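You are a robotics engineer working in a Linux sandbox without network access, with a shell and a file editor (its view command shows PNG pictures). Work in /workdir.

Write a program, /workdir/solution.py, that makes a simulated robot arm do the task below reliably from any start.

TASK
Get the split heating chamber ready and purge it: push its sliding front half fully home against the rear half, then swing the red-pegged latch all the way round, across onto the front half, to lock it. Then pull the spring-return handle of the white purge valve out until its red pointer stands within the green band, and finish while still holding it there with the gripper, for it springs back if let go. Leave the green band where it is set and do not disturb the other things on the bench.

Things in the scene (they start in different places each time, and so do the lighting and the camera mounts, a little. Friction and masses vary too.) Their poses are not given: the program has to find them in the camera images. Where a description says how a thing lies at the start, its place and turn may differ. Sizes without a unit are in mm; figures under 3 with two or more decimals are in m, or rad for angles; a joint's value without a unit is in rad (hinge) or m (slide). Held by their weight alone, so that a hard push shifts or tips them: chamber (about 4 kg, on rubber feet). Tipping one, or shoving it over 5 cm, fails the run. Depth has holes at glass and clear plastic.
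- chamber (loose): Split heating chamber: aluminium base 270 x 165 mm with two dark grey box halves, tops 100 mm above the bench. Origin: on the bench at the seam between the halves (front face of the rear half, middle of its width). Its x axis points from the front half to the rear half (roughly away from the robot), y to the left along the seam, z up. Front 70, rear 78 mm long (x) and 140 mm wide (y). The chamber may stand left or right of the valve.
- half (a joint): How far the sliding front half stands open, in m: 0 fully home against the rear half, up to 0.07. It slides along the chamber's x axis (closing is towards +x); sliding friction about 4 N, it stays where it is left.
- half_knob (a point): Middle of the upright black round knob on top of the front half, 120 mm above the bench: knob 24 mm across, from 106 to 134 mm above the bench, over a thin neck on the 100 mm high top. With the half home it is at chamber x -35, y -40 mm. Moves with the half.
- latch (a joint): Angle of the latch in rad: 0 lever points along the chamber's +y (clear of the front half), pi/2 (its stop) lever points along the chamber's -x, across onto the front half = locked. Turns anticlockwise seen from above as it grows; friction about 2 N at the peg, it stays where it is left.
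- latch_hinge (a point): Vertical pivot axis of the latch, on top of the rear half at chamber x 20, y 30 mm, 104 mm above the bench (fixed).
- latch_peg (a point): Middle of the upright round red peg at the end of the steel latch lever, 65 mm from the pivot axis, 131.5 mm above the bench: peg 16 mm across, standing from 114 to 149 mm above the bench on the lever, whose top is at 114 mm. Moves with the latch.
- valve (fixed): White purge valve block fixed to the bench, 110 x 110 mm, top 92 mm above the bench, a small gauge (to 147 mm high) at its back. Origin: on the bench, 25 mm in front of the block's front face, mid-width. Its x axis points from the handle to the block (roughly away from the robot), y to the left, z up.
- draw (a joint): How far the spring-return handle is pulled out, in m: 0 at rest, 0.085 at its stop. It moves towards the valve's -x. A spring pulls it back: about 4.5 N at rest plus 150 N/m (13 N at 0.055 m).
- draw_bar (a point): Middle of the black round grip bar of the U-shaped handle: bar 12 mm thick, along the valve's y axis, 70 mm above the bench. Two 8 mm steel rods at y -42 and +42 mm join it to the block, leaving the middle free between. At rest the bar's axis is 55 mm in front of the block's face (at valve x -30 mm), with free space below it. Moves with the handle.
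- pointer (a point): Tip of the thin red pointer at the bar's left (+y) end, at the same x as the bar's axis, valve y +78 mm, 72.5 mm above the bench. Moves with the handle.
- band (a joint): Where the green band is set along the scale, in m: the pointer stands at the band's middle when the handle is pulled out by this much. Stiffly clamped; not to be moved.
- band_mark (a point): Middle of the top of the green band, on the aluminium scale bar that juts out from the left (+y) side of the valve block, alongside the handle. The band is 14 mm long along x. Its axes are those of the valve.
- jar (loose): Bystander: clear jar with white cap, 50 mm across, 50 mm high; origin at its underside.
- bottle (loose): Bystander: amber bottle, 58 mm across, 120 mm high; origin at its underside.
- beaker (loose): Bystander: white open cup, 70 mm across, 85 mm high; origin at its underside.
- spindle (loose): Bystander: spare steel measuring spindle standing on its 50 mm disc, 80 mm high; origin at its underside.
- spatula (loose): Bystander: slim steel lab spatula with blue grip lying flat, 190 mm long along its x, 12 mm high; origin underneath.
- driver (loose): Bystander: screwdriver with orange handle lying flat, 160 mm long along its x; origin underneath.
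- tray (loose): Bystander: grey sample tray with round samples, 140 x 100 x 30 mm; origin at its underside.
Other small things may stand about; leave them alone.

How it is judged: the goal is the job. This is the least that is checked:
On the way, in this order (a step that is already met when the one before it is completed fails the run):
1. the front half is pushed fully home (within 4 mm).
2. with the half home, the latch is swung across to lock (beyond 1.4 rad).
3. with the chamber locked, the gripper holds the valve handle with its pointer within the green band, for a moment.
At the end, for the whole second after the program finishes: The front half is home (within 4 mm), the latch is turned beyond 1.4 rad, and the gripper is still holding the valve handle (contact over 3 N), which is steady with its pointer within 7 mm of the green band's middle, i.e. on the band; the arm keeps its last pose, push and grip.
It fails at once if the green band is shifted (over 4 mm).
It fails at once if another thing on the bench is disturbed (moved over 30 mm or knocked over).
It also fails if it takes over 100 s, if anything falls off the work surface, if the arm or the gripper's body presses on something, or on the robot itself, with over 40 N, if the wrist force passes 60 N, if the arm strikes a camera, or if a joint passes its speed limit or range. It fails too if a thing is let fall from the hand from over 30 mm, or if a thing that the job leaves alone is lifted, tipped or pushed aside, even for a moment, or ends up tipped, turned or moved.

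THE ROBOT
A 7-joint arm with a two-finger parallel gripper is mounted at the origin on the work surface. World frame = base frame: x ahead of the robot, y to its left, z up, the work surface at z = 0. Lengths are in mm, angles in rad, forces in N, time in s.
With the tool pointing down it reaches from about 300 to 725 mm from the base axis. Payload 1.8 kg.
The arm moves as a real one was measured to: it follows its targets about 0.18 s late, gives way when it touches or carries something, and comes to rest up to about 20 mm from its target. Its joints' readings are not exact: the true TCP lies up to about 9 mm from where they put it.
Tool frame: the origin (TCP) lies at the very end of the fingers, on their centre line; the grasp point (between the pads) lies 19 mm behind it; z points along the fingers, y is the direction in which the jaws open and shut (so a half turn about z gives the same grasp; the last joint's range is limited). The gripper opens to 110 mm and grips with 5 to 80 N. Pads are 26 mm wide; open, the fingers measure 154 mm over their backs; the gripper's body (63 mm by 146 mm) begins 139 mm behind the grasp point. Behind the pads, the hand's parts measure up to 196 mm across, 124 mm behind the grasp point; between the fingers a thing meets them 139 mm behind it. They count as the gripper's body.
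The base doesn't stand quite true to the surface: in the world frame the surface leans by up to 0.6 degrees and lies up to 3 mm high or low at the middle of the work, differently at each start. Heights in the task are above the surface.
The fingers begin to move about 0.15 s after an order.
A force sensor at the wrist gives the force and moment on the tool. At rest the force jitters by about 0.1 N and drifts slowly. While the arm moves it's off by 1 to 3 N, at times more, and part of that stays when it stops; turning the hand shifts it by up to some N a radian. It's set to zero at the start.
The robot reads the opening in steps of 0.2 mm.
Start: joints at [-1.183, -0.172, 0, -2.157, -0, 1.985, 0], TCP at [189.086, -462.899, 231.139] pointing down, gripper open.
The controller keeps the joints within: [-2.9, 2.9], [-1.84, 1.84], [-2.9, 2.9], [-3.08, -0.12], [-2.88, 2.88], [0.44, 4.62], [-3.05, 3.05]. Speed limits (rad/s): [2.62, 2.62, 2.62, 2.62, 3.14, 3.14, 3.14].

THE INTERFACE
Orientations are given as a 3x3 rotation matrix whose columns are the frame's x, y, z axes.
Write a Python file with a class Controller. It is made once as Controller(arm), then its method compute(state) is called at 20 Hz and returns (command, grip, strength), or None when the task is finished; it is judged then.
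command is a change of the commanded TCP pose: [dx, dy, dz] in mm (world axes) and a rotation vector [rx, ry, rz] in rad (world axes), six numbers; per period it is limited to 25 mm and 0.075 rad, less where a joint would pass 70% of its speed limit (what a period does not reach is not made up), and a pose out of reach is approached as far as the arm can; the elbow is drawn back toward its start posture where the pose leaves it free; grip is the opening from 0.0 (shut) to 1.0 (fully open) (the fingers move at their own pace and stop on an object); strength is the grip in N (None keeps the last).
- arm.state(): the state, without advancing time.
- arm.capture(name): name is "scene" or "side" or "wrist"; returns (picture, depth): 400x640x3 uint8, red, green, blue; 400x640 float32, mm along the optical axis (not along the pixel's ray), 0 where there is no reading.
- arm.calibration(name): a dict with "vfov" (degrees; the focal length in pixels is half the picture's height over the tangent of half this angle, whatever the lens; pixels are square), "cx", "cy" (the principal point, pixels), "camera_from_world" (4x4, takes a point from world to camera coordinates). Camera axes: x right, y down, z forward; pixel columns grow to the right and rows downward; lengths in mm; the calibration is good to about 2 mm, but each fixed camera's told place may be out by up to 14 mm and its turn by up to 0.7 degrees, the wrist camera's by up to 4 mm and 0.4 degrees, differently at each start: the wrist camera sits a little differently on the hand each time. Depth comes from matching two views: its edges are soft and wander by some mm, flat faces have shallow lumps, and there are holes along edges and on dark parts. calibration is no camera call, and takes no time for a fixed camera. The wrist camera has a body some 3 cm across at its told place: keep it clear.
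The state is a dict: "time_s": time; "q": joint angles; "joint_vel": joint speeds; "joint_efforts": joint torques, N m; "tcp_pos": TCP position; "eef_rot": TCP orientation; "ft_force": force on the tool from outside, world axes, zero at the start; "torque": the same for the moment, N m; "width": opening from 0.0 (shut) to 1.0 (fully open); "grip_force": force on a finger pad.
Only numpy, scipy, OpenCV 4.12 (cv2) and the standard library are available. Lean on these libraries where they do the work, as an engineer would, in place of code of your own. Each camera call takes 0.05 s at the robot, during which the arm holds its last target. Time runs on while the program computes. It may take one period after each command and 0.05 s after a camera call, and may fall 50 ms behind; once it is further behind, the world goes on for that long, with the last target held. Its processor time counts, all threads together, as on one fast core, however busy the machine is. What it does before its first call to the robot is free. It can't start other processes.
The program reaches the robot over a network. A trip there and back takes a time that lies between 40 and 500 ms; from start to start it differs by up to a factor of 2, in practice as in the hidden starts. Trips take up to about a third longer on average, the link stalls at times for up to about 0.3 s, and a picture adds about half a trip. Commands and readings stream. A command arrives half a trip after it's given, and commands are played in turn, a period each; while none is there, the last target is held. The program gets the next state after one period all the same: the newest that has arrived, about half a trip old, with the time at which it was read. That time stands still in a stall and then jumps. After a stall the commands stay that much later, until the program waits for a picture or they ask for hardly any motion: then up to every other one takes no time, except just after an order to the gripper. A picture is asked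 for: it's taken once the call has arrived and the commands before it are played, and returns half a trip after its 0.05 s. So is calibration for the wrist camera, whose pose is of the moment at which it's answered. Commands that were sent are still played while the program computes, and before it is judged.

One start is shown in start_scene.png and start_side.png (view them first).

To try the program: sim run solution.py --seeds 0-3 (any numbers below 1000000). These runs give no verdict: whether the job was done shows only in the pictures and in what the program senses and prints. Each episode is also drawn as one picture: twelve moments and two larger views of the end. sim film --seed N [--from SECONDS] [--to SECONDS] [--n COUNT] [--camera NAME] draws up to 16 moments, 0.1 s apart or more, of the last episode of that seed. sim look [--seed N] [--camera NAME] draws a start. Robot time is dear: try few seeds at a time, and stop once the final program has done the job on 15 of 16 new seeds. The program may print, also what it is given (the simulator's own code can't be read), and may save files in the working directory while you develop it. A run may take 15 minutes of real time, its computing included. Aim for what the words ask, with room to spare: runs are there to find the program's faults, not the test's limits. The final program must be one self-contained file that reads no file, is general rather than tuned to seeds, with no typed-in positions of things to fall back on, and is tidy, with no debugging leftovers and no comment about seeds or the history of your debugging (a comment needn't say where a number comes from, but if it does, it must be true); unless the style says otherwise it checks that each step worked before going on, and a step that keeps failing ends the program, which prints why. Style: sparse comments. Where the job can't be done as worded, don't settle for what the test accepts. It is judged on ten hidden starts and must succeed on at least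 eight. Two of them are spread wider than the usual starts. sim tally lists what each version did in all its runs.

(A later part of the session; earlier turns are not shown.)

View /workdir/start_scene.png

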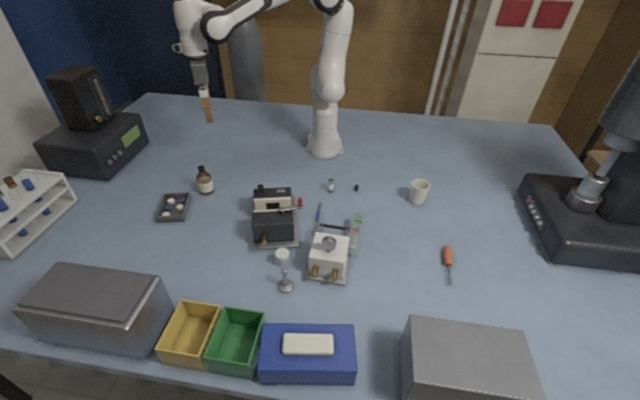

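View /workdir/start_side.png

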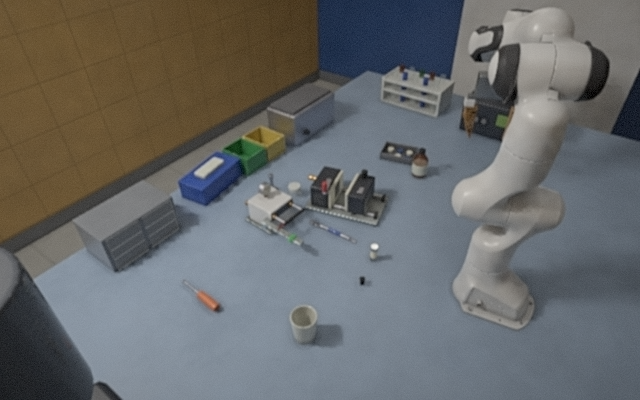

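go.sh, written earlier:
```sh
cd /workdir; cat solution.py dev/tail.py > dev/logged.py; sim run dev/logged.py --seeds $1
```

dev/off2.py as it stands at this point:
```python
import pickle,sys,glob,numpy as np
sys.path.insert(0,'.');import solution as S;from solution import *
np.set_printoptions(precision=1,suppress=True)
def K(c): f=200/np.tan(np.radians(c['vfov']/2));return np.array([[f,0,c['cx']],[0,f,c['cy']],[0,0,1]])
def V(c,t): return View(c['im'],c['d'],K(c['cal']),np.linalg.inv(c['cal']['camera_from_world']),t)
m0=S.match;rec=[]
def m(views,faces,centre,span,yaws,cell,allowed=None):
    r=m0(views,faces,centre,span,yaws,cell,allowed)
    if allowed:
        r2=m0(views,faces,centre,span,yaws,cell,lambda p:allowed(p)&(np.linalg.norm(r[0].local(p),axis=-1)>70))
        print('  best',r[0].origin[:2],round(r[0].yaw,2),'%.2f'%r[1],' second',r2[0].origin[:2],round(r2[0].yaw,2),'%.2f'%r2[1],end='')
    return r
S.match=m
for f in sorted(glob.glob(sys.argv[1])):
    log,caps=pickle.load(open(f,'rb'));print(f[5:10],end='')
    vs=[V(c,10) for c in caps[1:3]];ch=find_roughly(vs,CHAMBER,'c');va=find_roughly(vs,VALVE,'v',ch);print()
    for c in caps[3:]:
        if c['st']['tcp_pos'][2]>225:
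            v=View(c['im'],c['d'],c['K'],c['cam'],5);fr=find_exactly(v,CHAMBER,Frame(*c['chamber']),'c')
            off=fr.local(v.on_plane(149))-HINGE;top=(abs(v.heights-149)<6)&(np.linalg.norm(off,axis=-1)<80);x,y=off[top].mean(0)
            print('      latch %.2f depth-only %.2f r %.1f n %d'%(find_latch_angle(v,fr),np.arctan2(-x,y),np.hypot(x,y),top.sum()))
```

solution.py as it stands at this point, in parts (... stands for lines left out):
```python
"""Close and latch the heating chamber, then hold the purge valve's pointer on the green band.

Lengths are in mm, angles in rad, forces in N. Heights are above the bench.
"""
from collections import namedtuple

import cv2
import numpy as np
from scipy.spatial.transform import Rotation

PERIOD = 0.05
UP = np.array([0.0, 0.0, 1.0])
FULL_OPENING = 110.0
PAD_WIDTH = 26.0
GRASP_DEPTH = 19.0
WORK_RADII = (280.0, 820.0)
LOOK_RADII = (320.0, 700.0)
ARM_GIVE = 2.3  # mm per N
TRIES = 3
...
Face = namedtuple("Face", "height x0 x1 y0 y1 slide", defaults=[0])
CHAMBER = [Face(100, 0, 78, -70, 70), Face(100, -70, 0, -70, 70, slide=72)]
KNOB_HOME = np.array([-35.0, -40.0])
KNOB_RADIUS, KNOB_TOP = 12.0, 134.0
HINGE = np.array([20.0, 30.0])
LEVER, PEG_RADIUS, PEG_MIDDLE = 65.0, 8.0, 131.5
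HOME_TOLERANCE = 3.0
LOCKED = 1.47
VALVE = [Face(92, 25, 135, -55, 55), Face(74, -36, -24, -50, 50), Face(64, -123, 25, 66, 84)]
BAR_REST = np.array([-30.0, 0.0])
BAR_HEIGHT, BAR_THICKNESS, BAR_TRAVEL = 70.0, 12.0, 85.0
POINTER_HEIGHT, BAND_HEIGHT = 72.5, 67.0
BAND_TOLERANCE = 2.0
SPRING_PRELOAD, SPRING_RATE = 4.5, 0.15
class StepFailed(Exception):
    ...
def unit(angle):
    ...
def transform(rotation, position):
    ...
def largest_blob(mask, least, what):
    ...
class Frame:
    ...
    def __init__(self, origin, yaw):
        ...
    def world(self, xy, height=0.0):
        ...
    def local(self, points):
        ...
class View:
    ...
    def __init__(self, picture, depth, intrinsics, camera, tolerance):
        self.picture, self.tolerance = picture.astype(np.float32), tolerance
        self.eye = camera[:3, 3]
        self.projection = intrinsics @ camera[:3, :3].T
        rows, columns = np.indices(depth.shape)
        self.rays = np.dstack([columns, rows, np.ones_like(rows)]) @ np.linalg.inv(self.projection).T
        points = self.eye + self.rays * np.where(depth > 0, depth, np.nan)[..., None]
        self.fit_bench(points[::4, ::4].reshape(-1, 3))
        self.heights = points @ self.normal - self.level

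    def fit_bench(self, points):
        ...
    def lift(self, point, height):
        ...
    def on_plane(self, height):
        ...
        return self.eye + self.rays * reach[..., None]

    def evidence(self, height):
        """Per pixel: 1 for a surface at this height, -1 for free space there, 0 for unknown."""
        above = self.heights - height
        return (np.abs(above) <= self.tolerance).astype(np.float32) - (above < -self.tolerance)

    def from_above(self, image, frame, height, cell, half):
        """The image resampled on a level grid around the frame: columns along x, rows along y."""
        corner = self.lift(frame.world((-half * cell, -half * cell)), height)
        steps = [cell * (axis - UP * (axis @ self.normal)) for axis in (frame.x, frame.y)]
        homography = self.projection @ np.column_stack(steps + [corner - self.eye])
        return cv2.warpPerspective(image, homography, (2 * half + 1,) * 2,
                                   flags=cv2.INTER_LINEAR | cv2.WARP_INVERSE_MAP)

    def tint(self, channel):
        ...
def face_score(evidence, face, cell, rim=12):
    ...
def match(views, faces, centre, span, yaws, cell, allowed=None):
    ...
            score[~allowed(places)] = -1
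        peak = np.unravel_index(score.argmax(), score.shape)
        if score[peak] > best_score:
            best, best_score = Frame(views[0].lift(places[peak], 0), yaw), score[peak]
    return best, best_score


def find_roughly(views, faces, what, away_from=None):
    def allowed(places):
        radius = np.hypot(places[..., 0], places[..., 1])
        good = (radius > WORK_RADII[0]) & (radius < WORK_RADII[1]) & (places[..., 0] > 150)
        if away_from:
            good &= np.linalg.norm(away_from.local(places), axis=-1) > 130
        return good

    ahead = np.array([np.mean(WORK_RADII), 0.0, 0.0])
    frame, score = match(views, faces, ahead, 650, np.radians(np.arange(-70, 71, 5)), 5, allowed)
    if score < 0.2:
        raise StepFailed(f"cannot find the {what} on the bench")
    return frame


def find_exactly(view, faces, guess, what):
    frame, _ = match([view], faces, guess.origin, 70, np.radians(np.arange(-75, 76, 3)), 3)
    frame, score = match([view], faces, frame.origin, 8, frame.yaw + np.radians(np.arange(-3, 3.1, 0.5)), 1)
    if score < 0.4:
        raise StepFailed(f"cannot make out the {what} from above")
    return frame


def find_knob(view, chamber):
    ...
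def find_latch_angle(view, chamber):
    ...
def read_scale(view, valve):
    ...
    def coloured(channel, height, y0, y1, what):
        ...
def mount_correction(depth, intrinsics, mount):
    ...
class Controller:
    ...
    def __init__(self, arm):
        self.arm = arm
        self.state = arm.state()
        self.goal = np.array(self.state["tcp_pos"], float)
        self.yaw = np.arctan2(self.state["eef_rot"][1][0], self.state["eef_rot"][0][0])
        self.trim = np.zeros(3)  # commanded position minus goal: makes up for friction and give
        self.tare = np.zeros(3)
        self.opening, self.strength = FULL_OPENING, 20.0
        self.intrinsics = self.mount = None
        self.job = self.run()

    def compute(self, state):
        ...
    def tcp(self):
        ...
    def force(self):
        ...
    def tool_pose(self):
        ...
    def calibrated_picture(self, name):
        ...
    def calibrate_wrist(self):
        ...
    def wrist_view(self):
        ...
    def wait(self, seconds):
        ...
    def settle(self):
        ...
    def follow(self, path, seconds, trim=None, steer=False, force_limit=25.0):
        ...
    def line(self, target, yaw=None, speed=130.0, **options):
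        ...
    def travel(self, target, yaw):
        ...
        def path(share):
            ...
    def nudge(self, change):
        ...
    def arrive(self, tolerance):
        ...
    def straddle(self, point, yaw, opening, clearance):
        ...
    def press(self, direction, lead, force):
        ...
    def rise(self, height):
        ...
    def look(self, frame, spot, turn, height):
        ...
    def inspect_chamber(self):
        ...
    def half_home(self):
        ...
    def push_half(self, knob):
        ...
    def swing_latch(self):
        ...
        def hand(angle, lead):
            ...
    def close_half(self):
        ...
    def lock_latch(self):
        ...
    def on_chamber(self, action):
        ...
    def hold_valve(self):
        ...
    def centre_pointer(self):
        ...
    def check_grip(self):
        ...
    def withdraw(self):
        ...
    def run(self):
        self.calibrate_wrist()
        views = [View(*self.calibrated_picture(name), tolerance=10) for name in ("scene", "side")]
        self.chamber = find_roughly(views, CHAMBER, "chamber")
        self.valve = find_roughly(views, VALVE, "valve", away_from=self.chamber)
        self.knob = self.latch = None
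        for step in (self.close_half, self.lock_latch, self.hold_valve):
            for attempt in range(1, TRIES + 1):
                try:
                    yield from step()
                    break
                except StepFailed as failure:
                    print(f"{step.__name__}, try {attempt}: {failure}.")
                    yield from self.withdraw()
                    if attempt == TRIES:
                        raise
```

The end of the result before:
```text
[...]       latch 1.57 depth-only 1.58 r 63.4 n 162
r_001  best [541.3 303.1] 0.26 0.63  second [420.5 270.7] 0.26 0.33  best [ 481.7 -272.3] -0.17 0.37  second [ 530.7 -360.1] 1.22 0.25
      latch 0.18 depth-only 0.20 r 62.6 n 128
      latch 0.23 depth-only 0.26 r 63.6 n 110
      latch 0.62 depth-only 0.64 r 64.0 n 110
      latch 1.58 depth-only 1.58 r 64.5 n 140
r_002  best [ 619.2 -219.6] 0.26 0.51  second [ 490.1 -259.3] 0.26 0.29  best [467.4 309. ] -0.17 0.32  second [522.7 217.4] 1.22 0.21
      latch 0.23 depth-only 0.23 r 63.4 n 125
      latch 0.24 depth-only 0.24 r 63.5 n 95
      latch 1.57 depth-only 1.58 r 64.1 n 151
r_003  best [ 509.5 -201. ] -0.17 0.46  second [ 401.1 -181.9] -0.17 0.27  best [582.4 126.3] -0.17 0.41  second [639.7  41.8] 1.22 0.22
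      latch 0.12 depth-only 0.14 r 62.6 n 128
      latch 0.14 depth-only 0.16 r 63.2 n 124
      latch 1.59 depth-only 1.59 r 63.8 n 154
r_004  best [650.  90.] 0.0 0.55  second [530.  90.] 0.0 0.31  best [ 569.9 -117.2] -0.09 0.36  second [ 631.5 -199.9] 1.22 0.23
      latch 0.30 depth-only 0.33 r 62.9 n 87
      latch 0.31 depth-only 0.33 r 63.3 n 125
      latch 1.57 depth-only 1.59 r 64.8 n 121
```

```bash
cd /workdir; sed -i 's/guess.origin, 70,/guess.origin, 110,/; s/if score < 0.2:/if score < 0.15:/' solution.py; bash dev/go.sh 2,6,7,8 > data/log2.txt; cut -c1-150 data/log2.txt
```

```text
seed 2: ran (52.43 s, 1.62 s of it while the program computed)
  peaks (forces smoothed over 0.04 s; joint_speed as a share of its limit): {'wrist_N': 10.78, 'joint_speed': 0.43}
  printed:
       mount_correction [ 3.32 -0.56  0.83]
       match [541.3 303.1  -2.6] 0.262 0.63
       match [ 481.7 -272.3  -11.2] -0.175 0.37
      7.4 inspect_chamber/look err [ 3.8  3.9 -5. ] trim [0. 0. 0.] F [ 0.2 -0.2  0.1] w 110.0 g 0 q7 2.03
       match [541.1 284.8   3.9] 0.157 0.8
       match [542.1 285.    3.9] 0.183 0.81
       find_knob [-86.98 -39.91]
       find_latch_angle 0.18
     10.4 push_half/straddle/arrive err [ 3.1  1.9 -3. ] trim [0. 0. 0.] F [-0.   0.1 -0.2] w 59.9 g 0 q7 1.87
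     12.1 push_half/straddle/arrive err [ 2.4 -3.1 -0.1] trim [-2.5 -1.2 -0.1] F [0.2 0.2 0.2] w 59.9 g 0 q7 1.87
     15.3 push_half/press/nudge err [-0.1  5.4 -0.9] trim [-5.6 26.7  0.1] F [ 0.3 -7.9  3.7] w 60.1 g 4 q7 1.84
     16.2 push_half/press/nudge err [-0.   5.5 -1.4] trim [-5.6 34.7  0.1] F [  0.7 -10.    4.5] w 60.1 g 5 q7 1.84
     19.3 inspect_chamber/look err [-0.3  0.6 -4. ] trim [-0.  0. -0.] F [-0.2 -0.1 -0.1] w 110.0 g 0 q7 2.02
       match [545.5 282.5   4.3] 0.157 0.57
       match [544.4 283.3   4.2] 0.166 0.59
       find_knob [-34.63 -39.68]
       find_latch_angle 0.23
     21.6 swing_latch/straddle/arrive err [-1.  -3.5 -4.7] trim [-0.  0. -0.] F [-0.1 -0.2 -0.1] w 44.0 g 0 q7 1.82
     22.6 swing_latch/straddle/arrive/nudge err [ 0.8  0.8 -0.6] trim [1.  3.5 4.7] F [ 0.3 -0.4 -0.1] w 44.0 g 0 q7 1.81
     24.2 swing_latch/straddle/arrive err [1.2 0.4 4.2] trim [-0.2  2.9  4.7] F [-0.4  0.5  0.4] w 44.0 g 0 q7 1.81
     29.0 swing_latch/press/nudge err [ 0.7 -1.6  1.3] trim [ -2.7 -13.2   7.3] F [ 0.1  4.9 -2. ] w 44.0 g 2 q7 0.37
     30.0 swing_latch/press/nudge err [ 0.7 -1.8  1.1] trim [ -2.7 -21.2   7.3] F [-0.2  7.2 -2.5] w 44.2 g 3 q7 0.36
     33.7 inspect_chamber/look err [ 1.9  1.4 -3.6] trim [ 0. -0. -0.] F [ 0.1 -0.4 -0. ] w 110.0 g 0 q7 2.02
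       match [544.4 283.3   4.3] 0.209 0.58
       match [543.2 284.1   4.3] 0.183 0.59
       find_knob [-34.32 -39.16]
       find_latch_angle 1.58
     39.8 hold_valve/look err [-2.2 -1.3 -3.5] trim [-0. -0.  0.] F [ 0.4  0.3 -0.2] w 110.0 g 0 q7 -1.98
       match [ 475.5 -295.5   -1.7] -0.262 0.71
       match [ 477.1 -296.9   -1.6] -0.262 0.72
       read_scale [-29.88 -62.98]
     42.5 hold_valve/straddle/arrive err [ 0.6 -1.8 -3.9] trim [-0. -0.  0.] F [ 0.1 -0.   0.6] w 46.1 g 0 q7 -1.91
     44.5 hold_valve/straddle/arrive err [ 0.6  3.3 -0.3] trim [-1.1  0.2 -0. ] F [-0.1  0.1 -0.4] w 46.1 g 0 q7 -1.91
     45.8 hold_valve err [ 0.8  0.9 -0.2] trim [-1.1  0.2 -0. ] F [1.  1.3 3. ] w 8.6 g 40 q7 -1.91
     47.5 hold_valve err [ 0.1 -4.8 -0.4] trim [-1.8 21.9  0.2] F [ 0.3 -9.1 -2.1] w 8.6 g 40 q7 -1.91
       read_scale [-58.94 -66.24]
     49.1 hold_valve/centre_pointer/nudge err [-0.1  2.4 -0.4] trim [-1.8 31.8  0.2] F [  0.8 -10.1  -3. ] w 8.6 g 40 q7 -1.91
       read_scale [-66.42 -65.28]
       read_scale [-66.39 -65.26]
    Holding the pointer 1.1 mm from the band's middle.
seed 6: ran (53.41 s, 1.45 s of it while the program computed)
  peaks (forces smoothed over 0.04 s; joint_speed as a share of its limit): {'wrist_N': 15.03, 'joint_speed': 0.43}
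  printed:
       mount_correction [ 2.58 -0.56  0.64]
       match [559.6  54.2   1.8] -0.175 0.44
       match [ 555.  -195.     0.7] 0.0 0.26
      6.3 inspect_chamber/look err [-0.4  0.8 -3.8] trim [0. 0. 0.] F [0.  0.4 0.1] w 110.0 g 0 q7 2.01
       match [556.1  51.7   8.7] -0.157 0.8
       match [556.   50.7   8.7] -0.166 0.81
       find_knob [-67.44 -39.38]
       find_latch_angle 0.02
      9.5 push_half/straddle/arrive err [ 3.3  1.7 -2.6] trim [0. 0. 0.] F [ 0.6  0.1 -0.2] w 59.9 g 0 q7 1.79
     11.2 push_half/straddle/arrive err [ 0.6 -3.4  0.1] trim [-2.4 -1.2  0.1] F [-0.1 -0.3  0.1] w 59.9 g 0 q7 1.79
     13.9 push_half/press/nudge err [-1.5  4.8 -1.6] trim [-2.8 27.  -0.2] F [ 0.6 -7.7  4.3] w 60.1 g 4 q7 1.78
     14.9 push_half/press/nudge err [-1.4  4.9 -2.1] trim [-2.8 35.  -0.2] F [  0.4 -10.2   5. ] w 60.1 g 5 q7 1.78
     18.0 inspect_chamber/look err [ 0.9  1.8 -4. ] trim [-0. -0.  0.] F [-0.1  0.1 -0.1] w 110.0 g 0 q7 1.98
       match [556.   50.7   8.8] -0.157 0.58
       match [557.1  51.5   8.8] -0.157 0.58
       find_knob [-35.88 -39.83]
       find_latch_angle 0.02
     20.5 swing_latch/straddle/arrive err [-0.2 -5.4 -3.8] trim [-0. -0.  0.] F [-0.2 -0.3  0. ] w 44.0 g 0 q7 1.96
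     21.7 swing_latch/straddle/arrive/nudge err [0.8 1.  1.9] trim [0.2 5.4 3.8] F [-0.5 -0.2  0.4] w 44.0 g 0 q7 1.95
     23.4 swing_latch/straddle/arrive err [-0.5  2.2  2.5] trim [-0.4  4.9  3. ] F [ 0.5  0.2 -0. ] w 44.0 g 0 q7 1.95
     28.6 swing_latch/press/nudge err [ 1.1 -0.7  1.3] trim [ -1.5 -15.1   6.6] F [-1.   6.1 -2.4] w 44.2 g 3 q7 0.30
     29.6 swing_latch/press/nudge err [ 1.2 -0.9  1.2] trim [ -1.5 -23.1   6.6] F [-0.8  8.7 -2.7] w 44.2 g 4 q7 0.29
     33.2 inspect_chamber/look err [-0.8  0.8 -3.7] trim [ 0. -0.  0.] F [-0.1 -0.3 -0.3] w 110.0 g 0 q7 1.97
       match [557.1  51.5   8.8] -0.157 0.58
       match [556.9  50.5   8.8] -0.157 0.59
       find_knob [-35.62 -39.35]
       find_latch_angle 1.57
     39.2 hold_valve/look err [ 4.1  8.2 -1.9] trim [-0. -0.  0.] F [-0.9  1.3  0.1] w 110.0 g 0 q7 -1.96
       match [ 548.4 -200.3    6.9] -0.105 0.7
       match [ 548.2 -202.3    6.9] -0.122 0.73
       read_scale [-30.19 -88.37]
     42.1 hold_valve/straddle/arrive err [-1.8 -1.3 -4. ] trim [ 0. -0.  0.] F [-0.1 -0.  -0.2] w 46.1 g 0 q7 -1.84
     44.1 hold_valve/straddle/arrive err [ 0.4  3.6 -0.3] trim [ 1.4 -0.  -0. ] F [ 0.3 -0.4  0.1] w 46.1 g 0 q7 -1.84
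     45.5 hold_valve err [ 0.5  0.4 -0.2] trim [ 1.4 -0.  -0. ] F [-0.1  2.1  3.1] w 8.6 g 40 q7 -1.83
     48.0 hold_valve err [-0.6 -6.5 -0.1] trim [ 0.8 30.4  0.3] F [ -1.6 -12.6  -4.4] w 8.6 g 40 q7 -1.84
       read_scale [-82.75 -90.99]
     49.8 hold_valve/centre_pointer/nudge err [-0.8  2.1 -0. ] trim [ 0.8 41.5  0.3] F [ -1.6 -13.8  -5.6] w 8.6 g 40 q7 -1.85
       read_scale [-91.53 -90.31]
       read_scale [-91.5  -90.31]
    Holding the pointer 1.2 mm from the band's middle.
seed 7: ran (51.58 s, 1.5 s of it while the program computed)
  peaks (forces smoothed over 0.04 s; joint_speed as a share of its limit): {'wrist_N': 12.33, 'joint_speed': 0.42}
  printed:
       mount_correction [1.84 1.73 0.46]
       match [554.7 -60.6   8.4] -0.087 0.58
       match [594.9 119.6  10.3] 0.175 0.4
      5.5 inspect_chamber/look err [ 1.8  1.9 -3.9] trim [0. 0. 0.] F [ 0.1 -0.1  0.2] w 110.0 g 0 q7 1.69
       match [552.2 -84.5   6.2] -0.105 0.79
       match [553.2 -84.6   6.2] -0.113 0.79
       find_knob [-79.   -39.45]
       find_latch_angle 0.09
      8.4 push_half/straddle/arrive err [-3.4  2.1 -3.2] trim [0. 0. 0.] F [ 0.4 -0.  -0.5] w 59.9 g 0 q7 1.45
      9.4 push_half/straddle/arrive/nudge err [0.8 1.9 0.6] trim [ 3.4 -2.1  3.2] F [ 0.2  0.1 -0.4] w 59.9 g 0 q7 1.44
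     10.9 push_half/straddle/arrive err [ 0.2 -4.7  3.2] trim [ 2.5 -2.4  3. ] F [-0.2 -0.1  0.2] w 59.9 g 0 q7 1.44
     11.9 push_half/straddle/arrive/nudge err [-0.3 -2.6 -0. ] trim [ 2.3  2.4 -0.2] F [-0.1  0.3  0.1] w 59.9 g 0 q7 1.44
     14.9 push_half/press/nudge err [-1.6  5.  -1.2] trim [ 3.  29.9 -0. ] F [-0.7 -8.9  4.6] w 60.1 g 4 q7 1.44
     15.8 push_half/press/nudge err [-1.6  5.1 -1.7] trim [ 3.  37.9 -0. ] F [ -0.6 -11.6   5.3] w 60.1 g 6 q7 1.44
     18.6 inspect_chamber/look err [-2.   4.1 -4.6] trim [0. 0. 0.] F [ 0.2 -0.4 -0.1] w 110.0 g 0 q7 1.69
       match [553.2 -84.6   6.1] -0.105 0.58
       match [553.9 -86.7   6.1] -0.131 0.58
       find_knob [-34.19 -40.09]
       find_latch_angle 0.12
     20.7 swing_latch/straddle/arrive err [-2.4 -3.8 -5.4] trim [0. 0. 0.] F [-0.   0.1  0.3] w 44.0 g 0 q7 1.61
     21.7 swing_latch/straddle/arrive/nudge err [0.8 2.2 0.5] trim [2.4 3.8 5.4] F [-0.2  0.1  0. ] w 44.0 g 0 q7 1.60
     23.3 swing_latch/straddle/arrive err [0.2 0.2 4.9] trim [1.9 2.3 5.2] F [0.1 0.3 0.1] w 44.0 g 0 q7 1.60
     24.2 swing_latch/straddle/arrive/nudge err [ 0.2 -0.3  1.6] trim [1.7 2.1 0.3] F [ 0.1 -0.1  0. ] w 44.0 g 0 q7 1.60
     29.1 swing_latch/press/nudge err [ 1.3 -0.8  1.1] trim [ -3.1 -16.3   6.2] F [ 0.6  7.  -1.7] w 44.2 g 3 q7 0.00
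     30.1 swing_latch/press/nudge err [ 1.4 -1.1  0.9] trim [ -3.1 -24.3   6.2] F [ 0.8  9.6 -2.2] w 44.2 g 4 q7 -0.01
     33.6 inspect_chamber/look err [-0.8  1.3 -3.7] trim [-0.  0. -0.] F [-0.1  0.4 -0.2] w 110.0 g 0 q7 1.69
       match [554.3 -83.8   6.1] -0.105 0.58
       match [554.1 -84.7   6.1] -0.113 0.59
       find_knob [-34.84 -40.48]
       find_latch_angle 1.59
     38.9 hold_valve/look err [ 3.2  7.9 -2.1] trim [ 0. -0.  0.] F [0.1 1.2 0.7] w 110.0 g 0 q7 -1.60
       match [604.1  99.8   6.1] 0.157 0.68
       match [605.1  99.9   6.1] 0.131 0.71
       read_scale [-30.68 -67.85]
     41.5 hold_valve/straddle/arrive err [-0.7 -2.3 -4. ] trim [ 0. -0.  0.] F [-0.2 -0.2 -0.2] w 46.1 g 0 q7 -1.55
     43.6 hold_valve/straddle/arrive err [-0.7  3.5 -0.4] trim [ 1.   0.1 -0. ] F [ 0.2  0.7 -0.2] w 46.1 g 0 q7 -1.55
     45.0 hold_valve err [-1.   1.5 -0.4] trim [ 1.   0.1 -0. ] F [-0.1  2.   3.3] w 8.6 g 40 q7 -1.54
     46.9 hold_valve err [-1.2 -5.5 -0.7] trim [ 1.9 23.3  0.4] F [-0.  -9.8 -2.5] w 8.6 g 40 q7 -1.54
       read_scale [-62.8  -71.37]
     48.4 hold_valve/centre_pointer/nudge err [-1.3  2.8 -0.8] trim [ 1.9 34.8  0.4] F [ -0.1 -11.1  -3.5] w 8.6 g 40 q7 -1.54
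       read_scale [-71.39 -70.8 ]
       read_scale [-71.39 -70.79]
    Holding the pointer 0.6 mm from the band's middle.
seed 8: ran (55.22 s, 1.52 s of it while the program computed)
  peaks (forces smoothed over 0.04 s; joint_speed as a share of its limit): {'wrist_N': 12.01, 'joint_speed': 0.43}
  printed:
       mount_correction [2.21 1.16 0.55]
       match [545.2 232.4  -7.1] 0.349 0.41
       match [ 583.4 -248.9   -2.5] -0.087 0.26
      6.9 inspect_chamber/look err [ 0.2  0.8 -3.6] trim [0. 0. 0.] F [ 0.1 -0.1 -0.1] w 110.0 g 0 q7 1.81
       match [559.5 237.    6.6] 0.314 0.79
       match [561.  235.4   6.6] 0.288 0.79
       find_knob [-80.43 -39.97]
       find_latch_angle 0.09
      9.7 push_half/straddle/arrive err [ 3.8  1.9 -3.8] trim [0. 0. 0.] F [-0.6 -0.  -0. ] w 59.9 g 0 q7 1.64
     10.7 push_half/straddle/arrive/nudge err [-0.   2.2  0.8] trim [-3.8 -1.9  3.8] F [-0.4  0.1  0.3] w 59.9 g 0 q7 1.64
     12.4 push_half/straddle/arrive err [-0.5 -5.3  3.5] trim [-4.1 -2.6  3.5] F [ 0.   0.4 -0.2] w 59.9 g 0 q7 1.64
     13.4 push_half/straddle/arrive/nudge err [ 0.  -3.3 -0.2] trim [-3.7  2.6  0. ] F [ 0.1  0.1 -0.1] w 59.9 g 0 q7 1.64
     16.5 push_half/press/nudge err [-1.7  4.4 -1.5] trim [-3.3 30.7  0.2] F [-0.5 -8.9  3.8] w 60.1 g 4 q7 1.64
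     17.5 push_half/press/nudge err [-1.6  4.5 -2. ] trim [-3.3 38.7  0.2] F [ -0.3 -11.2   4.1] w 60.1 g 6 q7 1.64
     20.8 inspect_chamber/look err [ 0.4  1.  -3.8] trim [0. 0. 0.] F [-0.2 -0.4 -0.4] w 110.0 g 0 q7 1.83
       match [561.  235.4   6.7] 0.262 0.57
       match [561.3 234.4   6.8] 0.279 0.57
       find_knob [-34.17 -38.35]
       find_latch_angle 0.1
     23.4 swing_latch/straddle/arrive err [ 0.6 -5.1 -3.9] trim [0. 0. 0.] F [0.2 0.6 0.4] w 44.0 g 0 q7 1.76
     24.4 swing_latch/straddle/arrive/nudge err [0.8 0.9 2.4] trim [-0.6  5.1  3.9] F [-0.1  0.3  0.2] w 44.0 g 0 q7 1.75
     26.1 swing_latch/straddle/arrive err [0.1 2.4 2.4] trim [-1.3  4.7  2.9] F [ 0.4 -0.   0.4] w 44.0 g 0 q7 1.75
     31.3 swing_latch/press/nudge err [ 1.6 -0.4  1.3] trim [ -2.1 -13.3   7.9] F [ 2.   4.7 -2.6] w 44.0 g 2 q7 0.16
     32.3 swing_latch/press/nudge err [ 1.6 -0.7  1.1] trim [ -2.1 -21.3   7.9] F [ 2.1  7.  -2.7] w 44.2 g 4 q7 0.15
     36.0 inspect_chamber/look err [-0.4  0.6 -3.7] trim [-0.  0.  0.] F [-0.4  0.  -0.2] w 110.0 g 0 q7 1.83
       match [561.3 234.4   6.8] 0.314 0.58
       match [560.1 235.1   6.7] 0.288 0.58
       find_knob [-33.53 -38.69]
       find_latch_angle 1.57
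     42.0 hold_valve/look err [ 3.3  8.6 -1.8] trim [ 0. -0. -0.] F [ 1.6 -1.7 -0. ] w 110.0 g 0 q7 -1.94
       match [ 582.2 -260.8    5.1] -0.105 0.69
       match [ 581.3 -259.7    5.1] -0.087 0.72
       read_scale [-28.49 -65.16]
     44.7 hold_valve/straddle/arrive err [-1.3 -2.  -4.1] trim [ 0. -0. -0.] F [-0.3 -0.4  0.3] w 46.1 g 0 q7 -1.94
     46.7 hold_valve/straddle/arrive err [ 1.4  3.7 -0.5] trim [ 0.7  0.5 -0. ] F [ 0.3  0.2 -0.1] w 46.1 g 0 q7 -1.94
     48.0 hold_valve err [ 1.5  2.4 -0.5] trim [ 0.7  0.5 -0. ] F [0.1 1.7 2.1] w 8.6 g 40 q7 -1.94
     49.9 hold_valve err [ 1.  -5.5 -0.6] trim [-0.7 23.5  0.5] F [ 0.9 -9.2 -1.7] w 8.6 g 40 q7 -1.94
       read_scale [-59.79 -68.57]
     51.7 hold_valve/centre_pointer/nudge err [ 0.9  3.1 -0.6] trim [-0.7 35.3  0.5] F [  0.7 -10.4  -2.5] w 8.6 g 40 q7 -1.94
       read_scale [-68.53 -68.41]
       read_scale [-68.54 -68.4 ]
    Holding the pointer 0.1 mm from the band's middle.
seed 2 drawn, picture: /workdir/pics/film_11_2.png
seed 6 drawn, picture: /workdir/pics/film_11_6.png
seed 7 drawn, picture: /workdir/pics/film_11_7.png
seed 8 drawn, picture: /workdir/pics/film_11_8.png
4 run
```

```bash
cd /workdir; cat > dev/snap.py <<'E'
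import pickle
class Controller:
    def __init__(s,arm): s.arm=arm
    def compute(s,st):
        caps=[]
        for n in('wrist','scene','side'):
            im,d=s.arm.capture(n); caps.append(dict(name=n,im=im,d=d,cal=s.arm.calibration(n),st=s.arm.state()))
        pickle.dump(([],caps),open('/workdir/data/s_%05d.pkl'%(int(im.sum())%100000),'wb')); print(s.arm.state()['time_s'])
E
sim run dev/snap.py --seeds 100-115 | grep -E "^seed.*ran"; python3 dev/off2.py 'data/s_*'; python3 dev/off2.py 'data/r_00[5-9]*' | grep best
```

```text
seed 100: ran (3.34 s)
seed 101: ran (3.06 s)
seed 102: ran (2.93 s)
seed 103: ran (2.74 s)
seed 104: ran (2.69 s)
seed 105: ran (3.18 s)
seed 106: ran (3.08 s)
seed 107: ran (3.32 s)
seed 108: ran (3.51 s)
seed 109: ran (3.1 s)
seed 110: ran (3.16 s)
seed 111: ran (2.98 s)
seed 112: ran (3.08 s)
seed 113: ran (3.05 s)
seed 114: ran (3.62 s)
seed 115: ran (2.69 s)
s_038  best [ 507.  -334.9] 0.35 0.42  second [ 485.5 -268.2] 0.52 0.25  best [532.9 309.7] 0.09 0.27  second [580.9 395.1] -1.13 0.17
s_046  best [544.1 151.7] -0.26 0.57  second [423.3 184.1] -0.26 0.32  best [ 651.3 -107.5] 0.26 0.34  second [695.  -15.1] -1.13 0.25
s_080  best [548.8 301. ] 0.09 0.42  second [455.1 290. ] -1.22 0.26  best [ 555. -260.] 0.0 0.27  second [387.3 320.4] -0.09 0.19
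s_108  best [ 551.5 -106.9] -0.17 0.47  second [435. -95.] 0.0 0.28  best [615. 200.] 0.0 0.38  second [673.5 120. ] 1.22 0.22
s_124  best [ 600.2 -245.4] 0.26 0.54  second [ 489.1 -275.1] 0.26 0.29  best [633.9 303.5] 0.09 0.35  second [677.2 381.5] -1.22 0.23
s_309  best [606.7 155.5] 0.09 0.56  second [487.1 145.1] 0.09 0.31  best [ 566.3 -272.5] -0.09 0.35  second [ 614.8 -348.2] 1.22 0.24
s_317  best [514.  182.6] 0.09 0.50  second [388.1 169.5] 0.17 0.26  best [ 667.8 -227.2] 0.26 0.34  second [ 719.6 -129.8] -1.22 0.22
s_551  best [499.  220.3] -0.09 0.55  second [399.4 229. ] -0.09 0.30  best [ 629.1 -160. ] 0.26 0.39  second [679.9 -64.5] -1.22 0.25
s_588  best [625.  232.4] 0.09 0.51  second [500.1 226.5] 0.09 0.28  best [ 625. -320.] 0.0 0.33  second [ 669.8 -392.5] 1.05 0.22
s_625  best [ 653.8 -138.9] -0.35 0.43  second [ 548.7 -105.9] 1.22 0.25  best [485. 175.] 0.0 0.34  second [ 514.8 -146.2] 0.96 0.22
s_727  best [509.2 231.4] 0.17 0.52  second [393.5 216.9] 0.26 0.29  best [ 515. -180.] 0.0 0.30  second [392.7 315.2] -1.22 0.21
s_816  best [542.4 -96.8] 0.52 0.55  second [628.7 -42.6] 0.61 0.30  best [562.1 155.2] -0.17 0.39  second [613.7  72.6] 1.22 0.22
s_843  best [ 508.5 -245.6] -0.35 0.51  second [ 412.3 -200.6] -0.44 0.28  best [630. 170.] 0.0 0.35  second [661.5 103.1] 1.05 0.23
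s_903  best [622.6 154. ] 0.26 0.60  second [516.4 125.6] 0.26 0.31  best [ 566.2 -311.4] 0.26 0.30  second [ 617.6 -214.9] -1.22 0.24
s_903  best [596.9 179.6] -0.17 0.40  second [489.  197.8] 1.22 0.26  best [ 515. -215.] 0.0 0.23  second [432.1 223.9] -0.17 0.21
s_991  best [ 615.2 -151.7] 0.44 0.60  second [ 504.8 -197.4] 0.35 0.31  best [485.  85.] 0.0 0.39  second [531.2   6.8] 1.22 0.22
r_005  best [559.6  54.2] -0.17 0.44  second [543.1 122.4] 0.26 0.25  best [ 555. -195.] 0.0 0.26  second [ 571.2 -120.2] -0.79 0.19
r_006  best [554.7 -60.6] -0.09 0.58  second [435.2 -50.2] -0.09 0.32  best [594.9 119.6] 0.17 0.40  second [648.6 211.5] -1.22 0.23
r_007  best [545.2 232.4] 0.35 0.41  second [468.3 209.7] -1.22 0.23  best [ 583.4 -248.9] -0.09 0.26  second [ 617.  -327.7] 1.22 0.18
r_008  best [541.3 303.1] 0.26 0.63  second [420.5 270.7] 0.26 0.33  best [ 481.7 -272.3] -0.17 0.37  second [ 530.7 -360.1] 1.22 0.25
```

```bash
cd /workdir; python3 - <<'E'
s=open('solution.py').read()
def rep(a,b):
    global s
    assert s.count(a)==1,a
    s=s.replace(a,b)
rep('''    def from_above(''','''    def ignore(self, frame, face, margin):
        """Forget whatever stands on or near the face's ground."""
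        x, y = frame.local(self.points).transpose(2, 0, 1)
        inside = ((x > face.x0 - face.slide - margin) & (x < face.x1 + margin)
                  & (y > face.y0 - margin) & (y < face.y1 + margin))
        self.heights[inside & (self.heights > 30)] = np.nan

    def from_above(''')
rep("""        points = self.eye + self.rays * np.where(depth > 0, depth, np.nan)[..., None]
        self.fit_bench(points[::4, ::4].reshape(-1, 3))
        self.heights = points @""","""        self.points = self.eye + self.rays * np.where(depth > 0, depth, np.nan)[..., None]
        self.fit_bench(self.points[::4, ::4].reshape(-1, 3))
        self.heights = self.points @""")
a=s.index("def find_roughly");b=s.index("    ahead = ")
s=s[:a]+'''def in_reach(places):
    radius = np.hypot(places[..., 0], places[..., 1])
    return (radius > WORK_RADII[0]) & (radius < WORK_RADII[1]) & (places[..., 0] > 150)


def find_roughly(views, faces, what):
'''+s[b:]
rep("5, allowed)","5, in_reach)")
rep("""        self.valve = find_roughly(views, VALVE, "valve", away_from=self.chamber)
        self.knob = self.latch = None
""","""        for view, face in product(views, CHAMBER):
            view.ignore(self.chamber, face, margin=15)
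        self.valve = find_roughly(views, VALVE, "valve")
""")
rep("        self.intrinsics = self.mount = None\n","        self.intrinsics = self.mount = None\n        self.chamber = self.valve = self.knob = self.latch = None\n")
rep("from collections import namedtuple\n","from collections import namedtuple\nfrom itertools import product\n")
open('solution.py','w').write(s)
s=open('dev/off2.py').read()
s=s.replace("va=find_roughly(vs,VALVE,'v',ch);print()","""[v.ignore(ch,fc,15) for v in vs for fc in CHAMBER];va=find_roughly(vs,VALVE,'v');print()
    im=cv2.resize(caps[1]['im'][...,::-1],None,fx=1,fy=1).copy()
    for fr,fs in((ch,CHAMBER),(va,VALVE)):
        for a in fs:
            P=np.array([fr.world(p,a.height) for p in((a.x0,a.y0),(a.x1,a.y0),(a.x1,a.y1),(a.x0,a.y1))]);q=(P-vs[0].eye)@vs[0].projection.T
            cv2.polylines(im,[(q[:,:2]/q[:,2:]).round().astype('i4')],True,(0,255,255),1)
    tiles.append(im[130:330,130:510])""").replace("S.match=m","S.match=m;tiles=[]")
s+="\nif len(tiles)==16: cv2.imwrite('pics/a.png',np.vstack([np.hstack(tiles[i:i+4]) for i in range(0,16,4)]))\n"
open('dev/off2.py','w').write(s)
E
python3 dev/off2.py 'data/s_*'; python3 dev/off2.py 'data/r_*' | grep best
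```

View /workdir/pics/a.png

```text
s_038  best [ 507.  -334.9] 0.35 0.42  second [ 485.5 -268.2] 0.52 0.25  best [532.9 309.7] 0.09 0.27  second [580.9 395.1] -1.13 0.17
s_046  best [544.1 151.7] -0.26 0.57  second [423.3 184.1] -0.26 0.32  best [ 651.3 -107.5] 0.26 0.34  second [695.  -15.1] -1.13 0.25
s_080  best [548.8 301. ] 0.09 0.42  second [455.1 290. ] -1.22 0.26  best [ 555. -260.] 0.0 0.27  second [ 618.2 -338.8] 1.22 0.17
s_108  best [ 551.5 -106.9] -0.17 0.47  second [435. -95.] 0.0 0.28  best [615. 200.] 0.0 0.38  second [673.5 120. ] 1.22 0.22
s_124  best [ 600.2 -245.4] 0.26 0.54  second [ 489.1 -275.1] 0.26 0.29  best [633.9 303.5] 0.09 0.35  second [677.2 381.5] -1.22 0.23
s_309  best [606.7 155.5] 0.09 0.56  second [487.1 145.1] 0.09 0.31  best [ 566.3 -272.5] -0.09 0.35  second [ 614.8 -348.2] 1.22 0.24
s_317  best [514.  182.6] 0.09 0.50  second [388.1 169.5] 0.17 0.26  best [ 667.8 -227.2] 0.26 0.34  second [ 719.6 -129.8] -1.22 0.22
s_551  best [499.  220.3] -0.09 0.55  second [399.4 229. ] -0.09 0.30  best [ 629.1 -160. ] 0.26 0.39  second [679.9 -64.5] -1.22 0.25
s_588  best [625.  232.4] 0.09 0.51  second [500.1 226.5] 0.09 0.28  best [ 625. -320.] 0.0 0.33  second [ 669.8 -392.5] 1.05 0.22
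s_625  best [ 653.8 -138.9] -0.35 0.43  second [ 548.7 -105.9] 1.22 0.25  best [485. 175.] 0.0 0.34  second [516.4 109. ] 0.96 0.21
s_727  best [509.2 231.4] 0.17 0.52  second [393.5 216.9] 0.26 0.29  best [ 515. -180.] 0.0 0.30  second [ 580.8 -101.5] -1.13 0.19
s_816  best [542.4 -96.8] 0.52 0.55  second [628.7 -42.6] 0.61 0.30  best [562.1 155.2] -0.17 0.39  second [613.7  72.6] 1.22 0.22
s_843  best [ 508.5 -245.6] -0.35 0.51  second [ 412.3 -200.6] -0.44 0.28  best [630. 170.] 0.0 0.35  second [661.5 103.1] 1.05 0.23
s_903  best [622.6 154. ] 0.26 0.60  second [516.4 125.6] 0.26 0.31  best [ 566.2 -311.4] 0.26 0.30  second [ 617.6 -214.9] -1.22 0.24
s_903  best [596.9 179.6] -0.17 0.40  second [489.  197.8] 1.22 0.26  best [ 515. -215.] 0.0 0.23  second [ 561.2 -290. ] 0.87 0.17
s_991  best [ 615.2 -151.7] 0.44 0.60  second [ 504.8 -197.4] 0.35 0.31  best [485.  85.] 0.0 0.39  second [532.9  11.5] 1.22 0.22
r_000  best [ 466.6 -105.1] 0.44 0.47  second [ 371.4 -149.5] 0.44 0.24  best [640. 145.] 0.0 0.37  second [691.   65.7] 1.22 0.22
r_001  best [541.3 303.1] 0.26 0.63  second [420.5 270.7] 0.26 0.33  best [ 481.7 -272.3] -0.17 0.37  second [ 530.7 -360.1] 1.22 0.25
r_002  best [ 619.2 -219.6] 0.26 0.51  second [ 490.1 -259.3] 0.26 0.29  best [467.4 309. ] -0.17 0.32  second [522.7 217.4] 1.22 0.21
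r_003  best [ 509.5 -201. ] -0.17 0.46  second [ 401.1 -181.9] -0.17 0.27  best [582.4 126.3] -0.17 0.41  second [639.7  41.8] 1.22 0.22
r_004  best [650.  90.] 0.0 0.55  second [530.  90.] 0.0 0.31  best [ 569.9 -117.2] -0.09 0.36  second [ 631.5 -199.9] 1.22 0.23
r_005  best [559.6  54.2] -0.17 0.44  second [543.1 122.4] 0.26 0.25  best [ 555. -195.] 0.0 0.26  second [ 571.5 -119. ] -0.87 0.18
r_006  best [554.7 -60.6] -0.09 0.58  second [435.2 -50.2] -0.09 0.32  best [594.9 119.6] 0.17 0.40  second [648.6 211.5] -1.22 0.23
r_007  best [545.2 232.4] 0.35 0.41  second [468.3 209.7] -1.22 0.23  best [ 583.4 -248.9] -0.09 0.26  second [ 617.  -327.7] 1.22 0.18
r_008  best [541.3 303.1] 0.26 0.63  second [420.5 270.7] 0.26 0.33  best [ 481.7 -272.3] -0.17 0.37  second [ 530.7 -360.1] 1.22 0.25
```

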